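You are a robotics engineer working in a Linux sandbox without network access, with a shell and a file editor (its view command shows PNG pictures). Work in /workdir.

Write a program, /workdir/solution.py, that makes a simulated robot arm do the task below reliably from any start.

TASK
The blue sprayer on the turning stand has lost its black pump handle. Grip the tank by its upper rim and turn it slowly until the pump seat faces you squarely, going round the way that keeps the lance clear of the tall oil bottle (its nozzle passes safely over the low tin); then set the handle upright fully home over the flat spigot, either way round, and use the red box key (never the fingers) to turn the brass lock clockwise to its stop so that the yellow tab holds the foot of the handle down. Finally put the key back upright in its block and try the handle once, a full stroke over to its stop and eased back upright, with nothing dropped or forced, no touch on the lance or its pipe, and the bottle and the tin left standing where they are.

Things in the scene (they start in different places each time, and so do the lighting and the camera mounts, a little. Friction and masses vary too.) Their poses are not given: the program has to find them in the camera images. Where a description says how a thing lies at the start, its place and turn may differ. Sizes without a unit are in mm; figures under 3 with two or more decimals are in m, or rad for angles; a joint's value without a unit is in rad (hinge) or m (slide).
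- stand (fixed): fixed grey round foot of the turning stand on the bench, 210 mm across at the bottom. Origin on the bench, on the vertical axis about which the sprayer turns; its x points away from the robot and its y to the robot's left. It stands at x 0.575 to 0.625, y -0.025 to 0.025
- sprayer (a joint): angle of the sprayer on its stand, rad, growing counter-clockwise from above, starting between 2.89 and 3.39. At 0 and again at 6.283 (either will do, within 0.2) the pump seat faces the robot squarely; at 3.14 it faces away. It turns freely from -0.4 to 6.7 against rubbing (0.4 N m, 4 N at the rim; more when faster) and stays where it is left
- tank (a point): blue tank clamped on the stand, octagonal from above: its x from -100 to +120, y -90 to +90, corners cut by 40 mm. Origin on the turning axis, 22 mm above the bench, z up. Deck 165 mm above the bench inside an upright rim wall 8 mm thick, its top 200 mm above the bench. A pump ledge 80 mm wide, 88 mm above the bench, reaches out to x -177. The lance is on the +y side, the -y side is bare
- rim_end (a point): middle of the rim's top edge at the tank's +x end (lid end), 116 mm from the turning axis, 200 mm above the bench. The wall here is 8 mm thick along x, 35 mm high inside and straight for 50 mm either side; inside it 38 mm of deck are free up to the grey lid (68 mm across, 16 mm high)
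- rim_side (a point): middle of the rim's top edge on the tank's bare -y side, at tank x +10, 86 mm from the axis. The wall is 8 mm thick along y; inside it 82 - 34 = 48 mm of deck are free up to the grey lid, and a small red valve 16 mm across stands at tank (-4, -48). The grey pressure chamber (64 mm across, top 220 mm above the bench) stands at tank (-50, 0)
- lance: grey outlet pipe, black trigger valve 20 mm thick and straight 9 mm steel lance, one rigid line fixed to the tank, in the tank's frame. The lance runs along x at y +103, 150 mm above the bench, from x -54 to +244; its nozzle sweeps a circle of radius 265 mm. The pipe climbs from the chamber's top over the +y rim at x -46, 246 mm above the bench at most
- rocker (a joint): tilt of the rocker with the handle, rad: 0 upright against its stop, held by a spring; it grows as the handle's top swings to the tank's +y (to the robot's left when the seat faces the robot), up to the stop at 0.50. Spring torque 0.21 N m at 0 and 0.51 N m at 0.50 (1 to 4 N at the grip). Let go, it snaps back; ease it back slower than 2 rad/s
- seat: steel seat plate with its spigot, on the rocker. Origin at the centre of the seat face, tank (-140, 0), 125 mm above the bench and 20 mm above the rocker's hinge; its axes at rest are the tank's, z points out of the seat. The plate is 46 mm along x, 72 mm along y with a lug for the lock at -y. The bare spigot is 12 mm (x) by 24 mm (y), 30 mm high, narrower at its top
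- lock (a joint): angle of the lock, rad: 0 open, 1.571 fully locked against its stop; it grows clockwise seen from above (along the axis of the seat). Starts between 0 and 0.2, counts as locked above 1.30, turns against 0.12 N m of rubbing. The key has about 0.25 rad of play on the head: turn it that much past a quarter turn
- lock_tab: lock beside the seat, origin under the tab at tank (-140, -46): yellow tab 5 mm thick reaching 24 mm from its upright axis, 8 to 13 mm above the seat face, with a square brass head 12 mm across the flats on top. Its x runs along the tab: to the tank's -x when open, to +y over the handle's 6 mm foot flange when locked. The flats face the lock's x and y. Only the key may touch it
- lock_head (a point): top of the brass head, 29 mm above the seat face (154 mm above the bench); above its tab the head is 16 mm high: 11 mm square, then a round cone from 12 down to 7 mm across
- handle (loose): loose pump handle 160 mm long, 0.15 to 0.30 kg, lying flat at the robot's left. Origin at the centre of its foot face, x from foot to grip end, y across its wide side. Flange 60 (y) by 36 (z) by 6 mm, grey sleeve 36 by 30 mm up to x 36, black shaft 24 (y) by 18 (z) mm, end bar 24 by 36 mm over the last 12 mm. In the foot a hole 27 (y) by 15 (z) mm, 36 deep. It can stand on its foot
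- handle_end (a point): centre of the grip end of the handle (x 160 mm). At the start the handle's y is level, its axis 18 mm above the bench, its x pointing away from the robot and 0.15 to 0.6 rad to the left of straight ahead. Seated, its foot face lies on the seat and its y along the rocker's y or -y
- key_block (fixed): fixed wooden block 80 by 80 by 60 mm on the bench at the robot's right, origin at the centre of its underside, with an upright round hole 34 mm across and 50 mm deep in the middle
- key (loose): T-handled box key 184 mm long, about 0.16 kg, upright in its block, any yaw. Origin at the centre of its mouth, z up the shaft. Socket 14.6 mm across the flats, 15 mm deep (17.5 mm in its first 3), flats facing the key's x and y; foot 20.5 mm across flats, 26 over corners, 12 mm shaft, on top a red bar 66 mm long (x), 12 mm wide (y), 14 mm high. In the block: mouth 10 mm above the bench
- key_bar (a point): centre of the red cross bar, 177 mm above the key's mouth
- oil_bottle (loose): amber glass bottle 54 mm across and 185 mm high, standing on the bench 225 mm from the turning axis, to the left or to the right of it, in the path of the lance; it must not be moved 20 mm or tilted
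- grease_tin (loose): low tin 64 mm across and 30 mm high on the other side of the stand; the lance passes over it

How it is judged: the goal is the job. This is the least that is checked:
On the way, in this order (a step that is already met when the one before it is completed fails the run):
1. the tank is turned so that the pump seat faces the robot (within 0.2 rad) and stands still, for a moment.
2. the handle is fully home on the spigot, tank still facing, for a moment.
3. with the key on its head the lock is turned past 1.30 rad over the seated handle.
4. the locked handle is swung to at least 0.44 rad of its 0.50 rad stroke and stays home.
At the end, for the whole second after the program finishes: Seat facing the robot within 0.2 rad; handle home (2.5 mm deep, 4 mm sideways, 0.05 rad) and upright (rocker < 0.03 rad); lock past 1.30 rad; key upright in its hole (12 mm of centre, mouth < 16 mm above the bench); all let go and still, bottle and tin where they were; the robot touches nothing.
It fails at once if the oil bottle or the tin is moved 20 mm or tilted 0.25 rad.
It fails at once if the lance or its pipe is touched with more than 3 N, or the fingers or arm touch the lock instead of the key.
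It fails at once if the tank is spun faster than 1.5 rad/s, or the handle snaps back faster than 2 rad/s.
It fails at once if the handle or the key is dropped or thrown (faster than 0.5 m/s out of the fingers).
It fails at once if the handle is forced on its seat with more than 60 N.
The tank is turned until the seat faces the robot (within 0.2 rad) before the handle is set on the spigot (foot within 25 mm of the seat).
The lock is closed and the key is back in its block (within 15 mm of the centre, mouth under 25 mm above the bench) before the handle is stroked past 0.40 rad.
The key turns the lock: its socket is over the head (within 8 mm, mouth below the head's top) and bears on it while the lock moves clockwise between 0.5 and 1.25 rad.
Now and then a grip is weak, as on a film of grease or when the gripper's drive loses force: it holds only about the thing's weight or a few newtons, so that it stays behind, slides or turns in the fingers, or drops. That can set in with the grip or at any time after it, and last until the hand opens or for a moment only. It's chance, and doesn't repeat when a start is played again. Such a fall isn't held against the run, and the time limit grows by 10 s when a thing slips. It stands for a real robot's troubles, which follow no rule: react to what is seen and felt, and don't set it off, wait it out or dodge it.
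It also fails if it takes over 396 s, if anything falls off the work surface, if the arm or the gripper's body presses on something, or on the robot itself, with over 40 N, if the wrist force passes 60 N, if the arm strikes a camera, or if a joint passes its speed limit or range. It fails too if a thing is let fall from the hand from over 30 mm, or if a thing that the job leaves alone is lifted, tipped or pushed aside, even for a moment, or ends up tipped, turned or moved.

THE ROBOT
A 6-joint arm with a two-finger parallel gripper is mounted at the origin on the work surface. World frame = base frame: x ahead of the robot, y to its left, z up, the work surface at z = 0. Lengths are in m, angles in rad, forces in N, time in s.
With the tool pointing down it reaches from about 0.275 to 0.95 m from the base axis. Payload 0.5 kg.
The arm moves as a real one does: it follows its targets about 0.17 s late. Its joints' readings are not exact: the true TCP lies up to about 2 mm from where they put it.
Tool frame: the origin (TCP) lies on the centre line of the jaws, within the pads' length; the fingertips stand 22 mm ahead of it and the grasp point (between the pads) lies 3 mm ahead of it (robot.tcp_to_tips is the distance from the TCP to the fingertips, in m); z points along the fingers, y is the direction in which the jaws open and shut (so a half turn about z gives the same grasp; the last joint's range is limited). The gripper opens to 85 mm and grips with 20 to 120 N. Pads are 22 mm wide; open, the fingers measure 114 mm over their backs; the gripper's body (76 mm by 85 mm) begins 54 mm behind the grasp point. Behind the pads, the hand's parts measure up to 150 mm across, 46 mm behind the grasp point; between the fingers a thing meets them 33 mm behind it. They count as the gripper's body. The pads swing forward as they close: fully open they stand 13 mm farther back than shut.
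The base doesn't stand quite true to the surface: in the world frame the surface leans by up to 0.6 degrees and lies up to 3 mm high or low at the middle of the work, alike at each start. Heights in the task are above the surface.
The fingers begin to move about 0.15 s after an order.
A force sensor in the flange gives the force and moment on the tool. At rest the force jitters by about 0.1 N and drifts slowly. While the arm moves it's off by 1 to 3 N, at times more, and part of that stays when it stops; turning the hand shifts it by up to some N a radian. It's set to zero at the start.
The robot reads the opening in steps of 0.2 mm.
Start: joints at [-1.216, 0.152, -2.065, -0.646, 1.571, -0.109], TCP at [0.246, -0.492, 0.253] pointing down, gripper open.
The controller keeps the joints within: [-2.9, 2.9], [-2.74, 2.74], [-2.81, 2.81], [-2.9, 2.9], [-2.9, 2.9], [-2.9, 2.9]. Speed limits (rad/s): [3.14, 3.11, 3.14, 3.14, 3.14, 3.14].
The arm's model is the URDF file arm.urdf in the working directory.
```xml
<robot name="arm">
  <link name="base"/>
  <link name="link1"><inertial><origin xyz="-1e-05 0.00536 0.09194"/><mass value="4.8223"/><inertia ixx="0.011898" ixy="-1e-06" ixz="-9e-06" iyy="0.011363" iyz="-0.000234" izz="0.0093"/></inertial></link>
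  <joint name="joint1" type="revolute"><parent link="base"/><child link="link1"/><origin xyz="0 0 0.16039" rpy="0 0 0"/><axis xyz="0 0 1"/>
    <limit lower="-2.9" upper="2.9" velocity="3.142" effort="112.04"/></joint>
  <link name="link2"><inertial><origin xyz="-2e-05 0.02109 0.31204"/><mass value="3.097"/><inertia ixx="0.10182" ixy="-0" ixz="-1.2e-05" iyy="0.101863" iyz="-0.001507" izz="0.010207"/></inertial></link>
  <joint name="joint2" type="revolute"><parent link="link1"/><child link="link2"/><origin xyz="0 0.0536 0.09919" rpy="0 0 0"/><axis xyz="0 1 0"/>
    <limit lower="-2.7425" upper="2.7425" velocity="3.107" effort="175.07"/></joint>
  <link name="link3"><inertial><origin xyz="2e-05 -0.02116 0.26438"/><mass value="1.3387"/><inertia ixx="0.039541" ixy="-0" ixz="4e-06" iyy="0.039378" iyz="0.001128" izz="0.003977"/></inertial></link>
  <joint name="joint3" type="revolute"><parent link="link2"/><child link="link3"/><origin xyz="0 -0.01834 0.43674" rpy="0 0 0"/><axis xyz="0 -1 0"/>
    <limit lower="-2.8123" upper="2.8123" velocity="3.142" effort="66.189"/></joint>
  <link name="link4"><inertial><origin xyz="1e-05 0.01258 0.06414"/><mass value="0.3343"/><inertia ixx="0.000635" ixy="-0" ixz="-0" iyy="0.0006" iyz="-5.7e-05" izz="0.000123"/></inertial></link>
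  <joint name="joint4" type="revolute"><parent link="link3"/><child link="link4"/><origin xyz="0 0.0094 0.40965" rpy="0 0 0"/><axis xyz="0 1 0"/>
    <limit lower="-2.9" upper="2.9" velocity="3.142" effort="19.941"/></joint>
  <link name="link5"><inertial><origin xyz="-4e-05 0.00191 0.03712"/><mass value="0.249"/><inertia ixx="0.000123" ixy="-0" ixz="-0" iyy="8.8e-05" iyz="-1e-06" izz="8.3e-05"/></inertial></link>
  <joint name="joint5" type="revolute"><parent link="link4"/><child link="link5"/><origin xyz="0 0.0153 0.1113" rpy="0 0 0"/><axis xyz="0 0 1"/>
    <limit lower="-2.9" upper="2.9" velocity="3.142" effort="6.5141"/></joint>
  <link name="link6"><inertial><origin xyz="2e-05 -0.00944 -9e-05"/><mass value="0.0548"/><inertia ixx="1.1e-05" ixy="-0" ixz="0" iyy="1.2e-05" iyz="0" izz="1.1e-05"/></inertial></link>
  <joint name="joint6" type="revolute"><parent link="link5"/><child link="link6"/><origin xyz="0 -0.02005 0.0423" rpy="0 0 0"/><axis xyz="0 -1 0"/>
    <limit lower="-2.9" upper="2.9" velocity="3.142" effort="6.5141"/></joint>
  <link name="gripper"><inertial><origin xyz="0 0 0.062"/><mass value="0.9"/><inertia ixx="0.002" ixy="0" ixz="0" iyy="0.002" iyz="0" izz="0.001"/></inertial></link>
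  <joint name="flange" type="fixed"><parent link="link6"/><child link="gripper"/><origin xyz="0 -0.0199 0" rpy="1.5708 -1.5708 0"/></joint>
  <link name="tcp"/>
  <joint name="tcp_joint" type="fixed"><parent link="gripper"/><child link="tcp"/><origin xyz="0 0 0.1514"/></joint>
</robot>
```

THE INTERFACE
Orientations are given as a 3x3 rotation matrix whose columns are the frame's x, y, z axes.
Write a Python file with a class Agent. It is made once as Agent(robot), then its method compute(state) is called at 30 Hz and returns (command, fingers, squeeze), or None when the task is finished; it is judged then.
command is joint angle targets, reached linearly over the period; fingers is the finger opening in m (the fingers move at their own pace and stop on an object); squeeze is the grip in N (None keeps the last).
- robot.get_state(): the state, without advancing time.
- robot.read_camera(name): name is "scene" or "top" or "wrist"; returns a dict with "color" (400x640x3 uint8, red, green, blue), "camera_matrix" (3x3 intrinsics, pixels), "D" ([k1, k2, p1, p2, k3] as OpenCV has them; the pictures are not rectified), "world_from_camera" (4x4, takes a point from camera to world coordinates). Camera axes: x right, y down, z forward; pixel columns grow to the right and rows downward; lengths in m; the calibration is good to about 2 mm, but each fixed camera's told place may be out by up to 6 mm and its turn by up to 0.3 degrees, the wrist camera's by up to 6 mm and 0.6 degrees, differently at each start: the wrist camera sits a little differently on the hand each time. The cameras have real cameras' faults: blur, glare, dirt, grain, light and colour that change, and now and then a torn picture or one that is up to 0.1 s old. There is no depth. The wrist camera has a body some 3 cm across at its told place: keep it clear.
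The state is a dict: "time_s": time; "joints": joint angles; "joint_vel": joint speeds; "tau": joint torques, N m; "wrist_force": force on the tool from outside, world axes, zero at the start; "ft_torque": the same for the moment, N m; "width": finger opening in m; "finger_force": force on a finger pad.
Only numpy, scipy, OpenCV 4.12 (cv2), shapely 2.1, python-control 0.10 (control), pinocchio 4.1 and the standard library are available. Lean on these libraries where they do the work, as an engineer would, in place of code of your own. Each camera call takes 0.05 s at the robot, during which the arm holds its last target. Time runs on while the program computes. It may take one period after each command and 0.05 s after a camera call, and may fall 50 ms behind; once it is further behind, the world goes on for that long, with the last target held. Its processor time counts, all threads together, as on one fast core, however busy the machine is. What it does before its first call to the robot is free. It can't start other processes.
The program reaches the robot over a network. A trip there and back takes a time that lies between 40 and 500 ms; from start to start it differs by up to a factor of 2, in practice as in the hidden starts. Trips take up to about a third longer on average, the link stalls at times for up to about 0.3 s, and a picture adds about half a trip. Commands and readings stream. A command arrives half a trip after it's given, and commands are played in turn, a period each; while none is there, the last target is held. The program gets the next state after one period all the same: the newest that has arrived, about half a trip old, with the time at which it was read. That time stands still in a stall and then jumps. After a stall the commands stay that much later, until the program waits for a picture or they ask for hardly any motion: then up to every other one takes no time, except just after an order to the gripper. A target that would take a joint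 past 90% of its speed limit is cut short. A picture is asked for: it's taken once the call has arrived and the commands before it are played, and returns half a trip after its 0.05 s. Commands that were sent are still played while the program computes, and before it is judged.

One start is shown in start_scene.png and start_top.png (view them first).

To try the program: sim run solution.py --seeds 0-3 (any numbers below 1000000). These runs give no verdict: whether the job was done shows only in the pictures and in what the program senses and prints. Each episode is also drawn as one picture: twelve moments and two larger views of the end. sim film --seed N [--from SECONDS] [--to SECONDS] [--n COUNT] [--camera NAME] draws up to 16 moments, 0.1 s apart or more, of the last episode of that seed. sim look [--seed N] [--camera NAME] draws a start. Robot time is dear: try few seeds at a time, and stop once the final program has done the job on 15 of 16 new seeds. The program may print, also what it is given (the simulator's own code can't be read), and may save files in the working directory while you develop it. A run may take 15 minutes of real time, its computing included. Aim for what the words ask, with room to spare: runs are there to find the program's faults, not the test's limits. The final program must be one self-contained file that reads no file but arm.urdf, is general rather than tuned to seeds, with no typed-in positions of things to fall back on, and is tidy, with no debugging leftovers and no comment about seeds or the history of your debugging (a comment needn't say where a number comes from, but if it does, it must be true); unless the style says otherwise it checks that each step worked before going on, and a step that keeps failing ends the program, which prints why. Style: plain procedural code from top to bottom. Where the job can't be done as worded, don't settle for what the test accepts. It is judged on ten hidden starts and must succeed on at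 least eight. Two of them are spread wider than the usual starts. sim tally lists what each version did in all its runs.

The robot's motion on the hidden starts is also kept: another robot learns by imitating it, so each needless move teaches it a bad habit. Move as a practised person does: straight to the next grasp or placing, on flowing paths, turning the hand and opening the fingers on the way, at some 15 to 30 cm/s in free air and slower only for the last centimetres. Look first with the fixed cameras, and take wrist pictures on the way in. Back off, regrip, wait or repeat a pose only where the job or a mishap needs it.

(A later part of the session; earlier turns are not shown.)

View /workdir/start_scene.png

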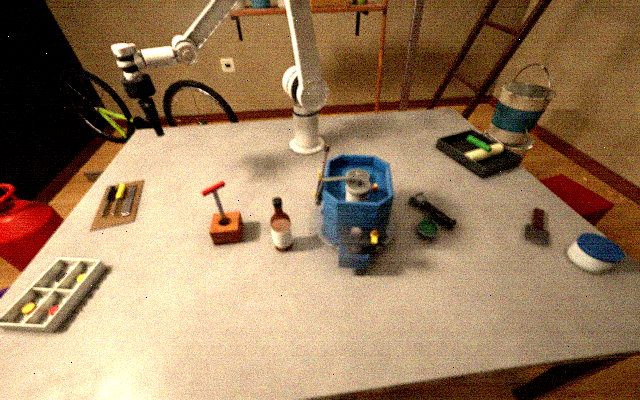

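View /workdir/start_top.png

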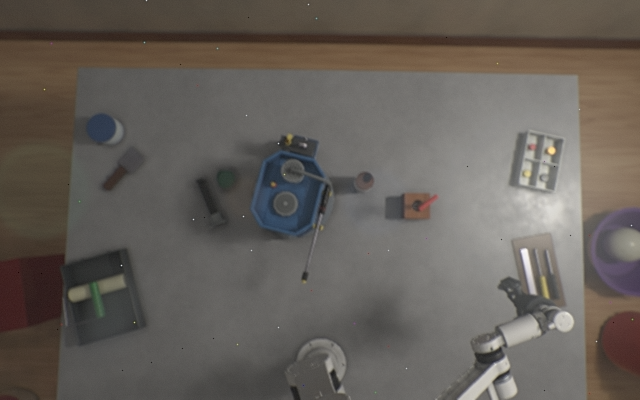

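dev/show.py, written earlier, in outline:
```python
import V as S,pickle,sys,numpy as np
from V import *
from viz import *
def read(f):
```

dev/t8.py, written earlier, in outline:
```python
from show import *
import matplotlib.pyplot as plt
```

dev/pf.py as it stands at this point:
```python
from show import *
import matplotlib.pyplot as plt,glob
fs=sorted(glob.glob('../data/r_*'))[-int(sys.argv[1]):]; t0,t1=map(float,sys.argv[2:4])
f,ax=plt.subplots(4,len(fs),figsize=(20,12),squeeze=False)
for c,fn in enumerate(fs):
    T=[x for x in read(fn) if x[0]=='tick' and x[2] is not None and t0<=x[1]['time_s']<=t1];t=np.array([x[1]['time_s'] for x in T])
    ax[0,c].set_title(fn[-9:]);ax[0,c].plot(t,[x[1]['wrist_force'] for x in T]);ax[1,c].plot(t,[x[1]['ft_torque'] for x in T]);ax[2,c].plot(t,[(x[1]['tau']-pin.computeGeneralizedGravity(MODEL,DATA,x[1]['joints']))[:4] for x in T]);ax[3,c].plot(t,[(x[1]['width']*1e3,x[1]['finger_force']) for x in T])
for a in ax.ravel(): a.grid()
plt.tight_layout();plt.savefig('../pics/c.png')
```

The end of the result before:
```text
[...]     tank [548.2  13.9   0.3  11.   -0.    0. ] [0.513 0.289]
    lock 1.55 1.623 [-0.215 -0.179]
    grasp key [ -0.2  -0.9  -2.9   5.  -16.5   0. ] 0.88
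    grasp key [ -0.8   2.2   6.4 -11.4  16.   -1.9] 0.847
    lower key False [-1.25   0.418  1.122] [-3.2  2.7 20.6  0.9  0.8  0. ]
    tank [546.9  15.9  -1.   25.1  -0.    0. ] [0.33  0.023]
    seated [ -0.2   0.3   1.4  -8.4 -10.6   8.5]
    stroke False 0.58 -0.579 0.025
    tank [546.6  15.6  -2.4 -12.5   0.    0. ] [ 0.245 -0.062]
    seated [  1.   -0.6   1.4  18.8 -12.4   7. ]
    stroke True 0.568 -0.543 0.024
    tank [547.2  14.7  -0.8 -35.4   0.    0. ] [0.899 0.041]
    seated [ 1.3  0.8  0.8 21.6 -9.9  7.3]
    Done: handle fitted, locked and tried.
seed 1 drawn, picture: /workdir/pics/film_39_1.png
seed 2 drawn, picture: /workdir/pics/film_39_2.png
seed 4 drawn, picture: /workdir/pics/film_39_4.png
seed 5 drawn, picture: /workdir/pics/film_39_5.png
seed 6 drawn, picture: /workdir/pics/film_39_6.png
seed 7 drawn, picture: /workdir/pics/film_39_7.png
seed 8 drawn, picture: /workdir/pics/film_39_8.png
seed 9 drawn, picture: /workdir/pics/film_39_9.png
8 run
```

```bash
cd /workdir/dev; python show.py ../data/r_1799217826_27349.pkl; cat > t14.py <<'E'
from show import *
import matplotlib.pyplot as plt,glob
fs=sorted(glob.glob('../data/r_*'))[-int(sys.argv[1]):]
f,ax=plt.subplots(4,len(fs),figsize=(22,12),squeeze=False)
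for c,fn in enumerate(fs):
    T=[x for x in read(fn) if x[0]=='tick' and x[2] is not None]
    ax[3,c].plot([x[1]['time_s'] for x in T],[(x[1]['width']*1e3,x[1]['finger_force']) for x in T]);ax[0,c].set_title(fn[-9:])
    T=[x for x in T if x[1]['finger_force']>0 and x[1]['time_s']>50 and x[1]['width']>.02]
    if not T: continue
    T=[x for x in T if x[1]['time_s']<T[0][1]['time_s']+8]
    a=[-coords(hand_pose(x[1]['joints']))[5] for x in T]
    ax[0,c].plot(a,[x[1]['wrist_force'] for x in T]);ax[1,c].plot(a,[x[1]['ft_torque'] for x in T])
    H=[hand_pose(x[1]['joints']) for x in T]; hinge=H[0][:3,3]-[0,0,.168]
    ax[2,c].plot(a,[(x[1]['ft_torque']+np.cross(apply(h,[0,0,.1544])-hinge,x[1]['wrist_force']-T[0][1]['wrist_force']))[0] for x,h in zip(T,H)])
for a in ax.ravel(): a.grid()
plt.tight_layout();plt.savefig('../pics/c.png')
E
python t14.py 8
```

View /workdir/pics/plot.png

View /workdir/pics/c.png

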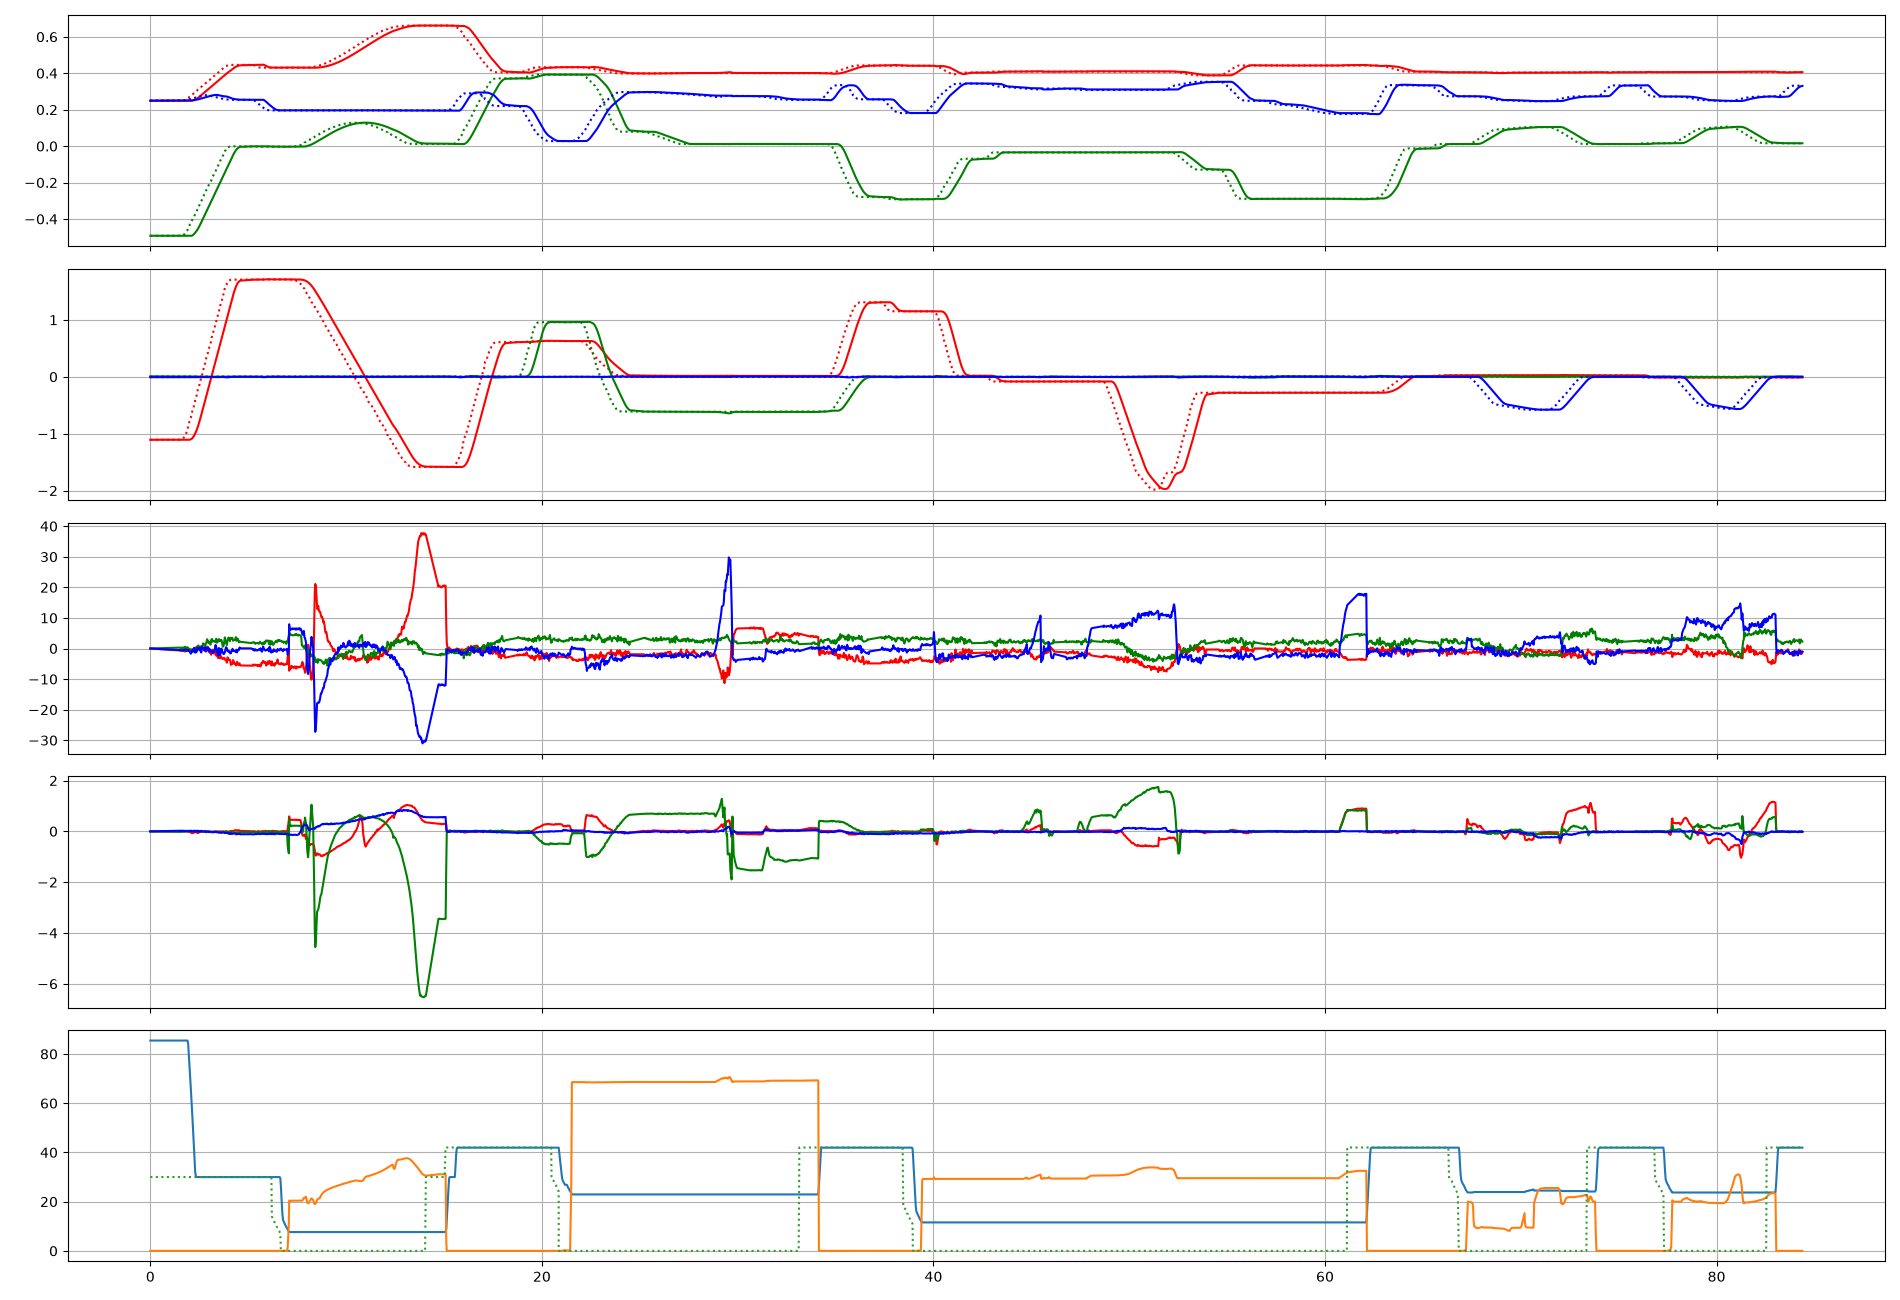

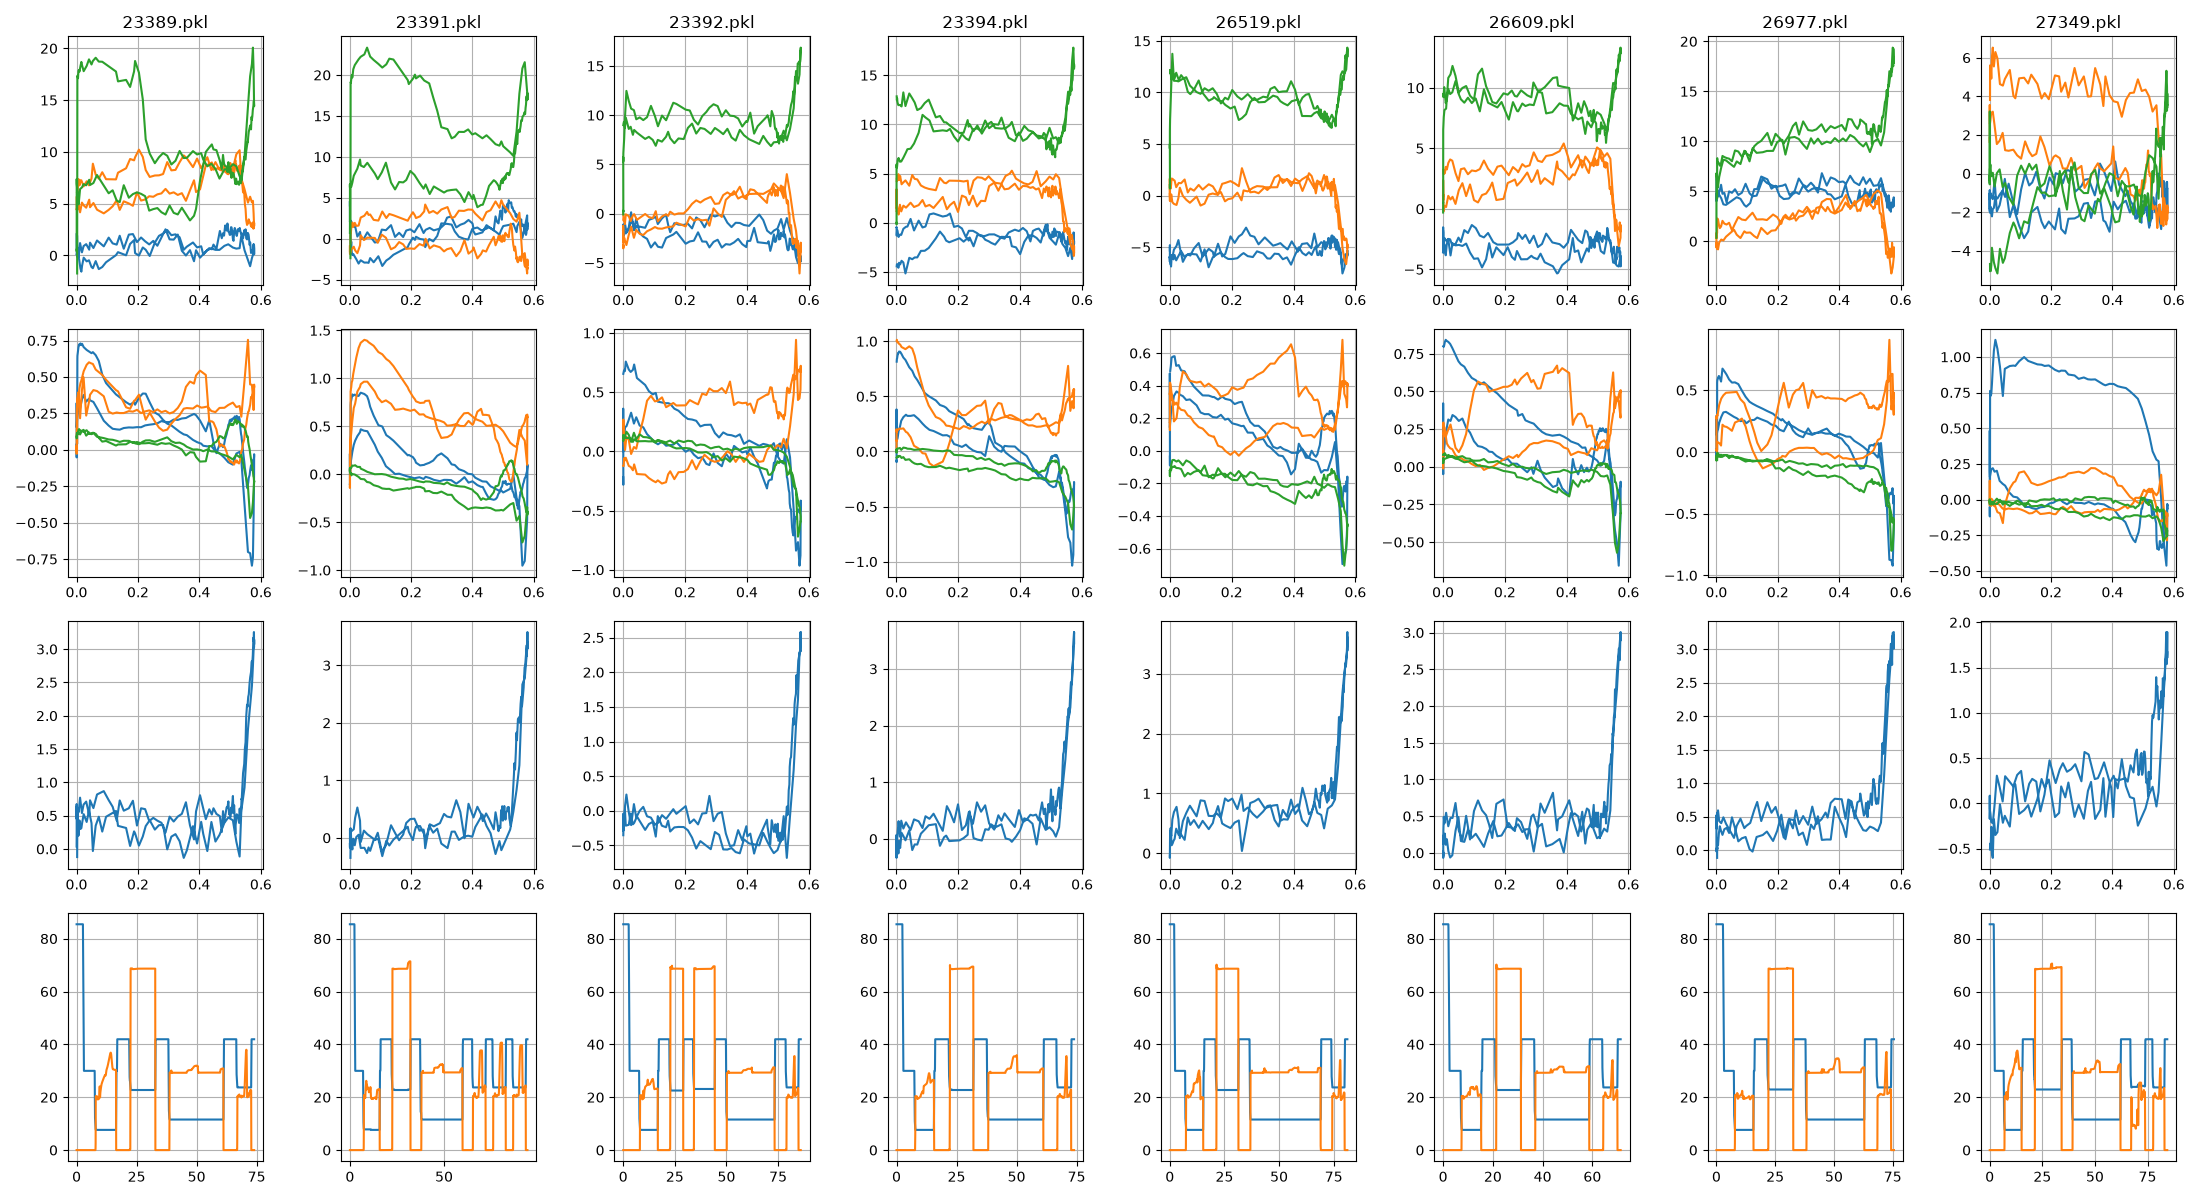

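```bash
cd /workdir/dev; cat > t15.py <<'E'
from t8 import *
import glob
np.set_printoptions(precision=1,suppress=True,linewidth=190)
D=[];K=[]
for f in sorted(glob.glob('../data/r_*'))[-8:]:
    L=read(f); n=0;k=0
    for x in L:
        if x[0]!='fit' or x[9] is None: continue
        hp=coords(x[9])
        if hp[4]<-.5 and len(x[2])==4 and n<2:
            v,F=getv(L,x[1]); v.cover=x[8]
            if n==0: G=inv(x[3])@x[9]
            n+=1; D.append((v,G))
        if abs(hp[4])<.1 and len(x[2])==9 and x[4][2]>0 and hp[2]>.32:
            v,F=getv(L,x[1]); v.cover=x[8]; K.append((v,x[7][0],x[2][6:]))
def H(r,s,rs=2): return HANDLE[:2]+[rounded_box((33,151),(-12,12),(-9,9),rs),rounded_box((148,160),(-12+s,12-s),(-18+s,18-s),r)]
for r,s in ((2.5,0),(3.5,0),(4.5,0),(3,.2),(3,.4)):
    R=[]
    for v,G in D:
        g=v.hand@inv(G); T,q=fit(v,H(r,s),g,(.005,.001,.005,.01,.03,.01),v.hand); R.append(np.r_[coords(inv(g)@T)[[0,2,4]]*1e3,q*100])
    R=np.array(R); print(r,s,'hover',R[::2].mean(0),R[::2].std(0),'low',R[1::2].mean(0)); print('  ',R[::2,1],R[1::2,1])
for name,pl in (('flat',SEAT_PLATE),('5',[box((-163,-117),(-36,36),(120,125)),box((-158,-122),(-70,-36),(120,125))]),('8',[box((-163,-117),(-36,36),(117,125)),box((-158,-122),(-70,-36),(117,125))])):
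    R=[]
    for v,T0,lp in K:
        A,q=fit(v,RIM[2:]+pl,T0,(.003,.003,0,0,0,0),spacing=3);B,q2=fit(v,lp,T0,(.003,.003,0,0,0,0),spacing=2); R.append(np.r_[(A-T0)[:2,3]*1e3,(B-T0)[:2,3]*1e3,q*100])
    print(name,np.mean(R,0),np.std(R,0))
E
python t15.py
```

```text
2.5 0 hover [-3.2  1.8  4.6 87. ] [0.7 0.8 5.8 4.3] low [-2.9  2.3  9.  89.2]
   [0.8 1.6 3.6 1.1 1.3 1.5 1.9 2.4] [1.7 3.4 5.8 1.8 1.9 2.1 1.2 0.8]
3.5 0 hover [-2.   1.2  0.9 85.8] [ 0.6  1.9 11.   6. ] low [-1.5  2.4  7.9 89.9]
   [ 1.3  1.6  3.6  1.1 -3.5  1.6  2.   2.3] [1.6 3.6 5.8 1.8 2.  2.1 1.3 0.8]
4.5 0 hover [-0.7  1.9  3.  81.1] [0.5 0.8 4.8 4.8] low [-0.4  2.4  8.3 85.2]
   [1.  1.9 3.6 1.2 1.4 1.7 2.1 2.3] [1.7 3.5 5.8 1.9 1.9 2.2 1.4 0.8]
3 0.2 hover [-1.5  1.8  2.7 88.3] [0.6 0.8 5.3 5. ] low [-1.3  2.4  6.9 91.1]
   [1.3 1.7 3.6 1.  1.3 1.6 2.  2.3] [1.6 3.6 5.8 1.8 1.9 2.  1.2 0.8]
3 0.4 hover [-1.2  1.8  2.5 86.5] [1.6 0.8 6.3 7.4] low [-0.8  2.4  5.4 91.5]
   [0.9 1.7 3.6 1.1 1.4 1.5 2.  2.3] [1.7 3.5 5.7 1.8 1.8 2.2 1.3 0.8]
flat [ 0.8 -0.   0.3  0.2 87.5] [0.5 0.6 0.3 0.3 4.7]
5 [ 0.6 -0.   0.3  0.2 85. ] [0.4 0.4 0.3 0.3 4.7]
8 [ 0.4  0.3  0.3  0.2 86.3] [0.3 0.2 0.3 0.3 4.1]
```

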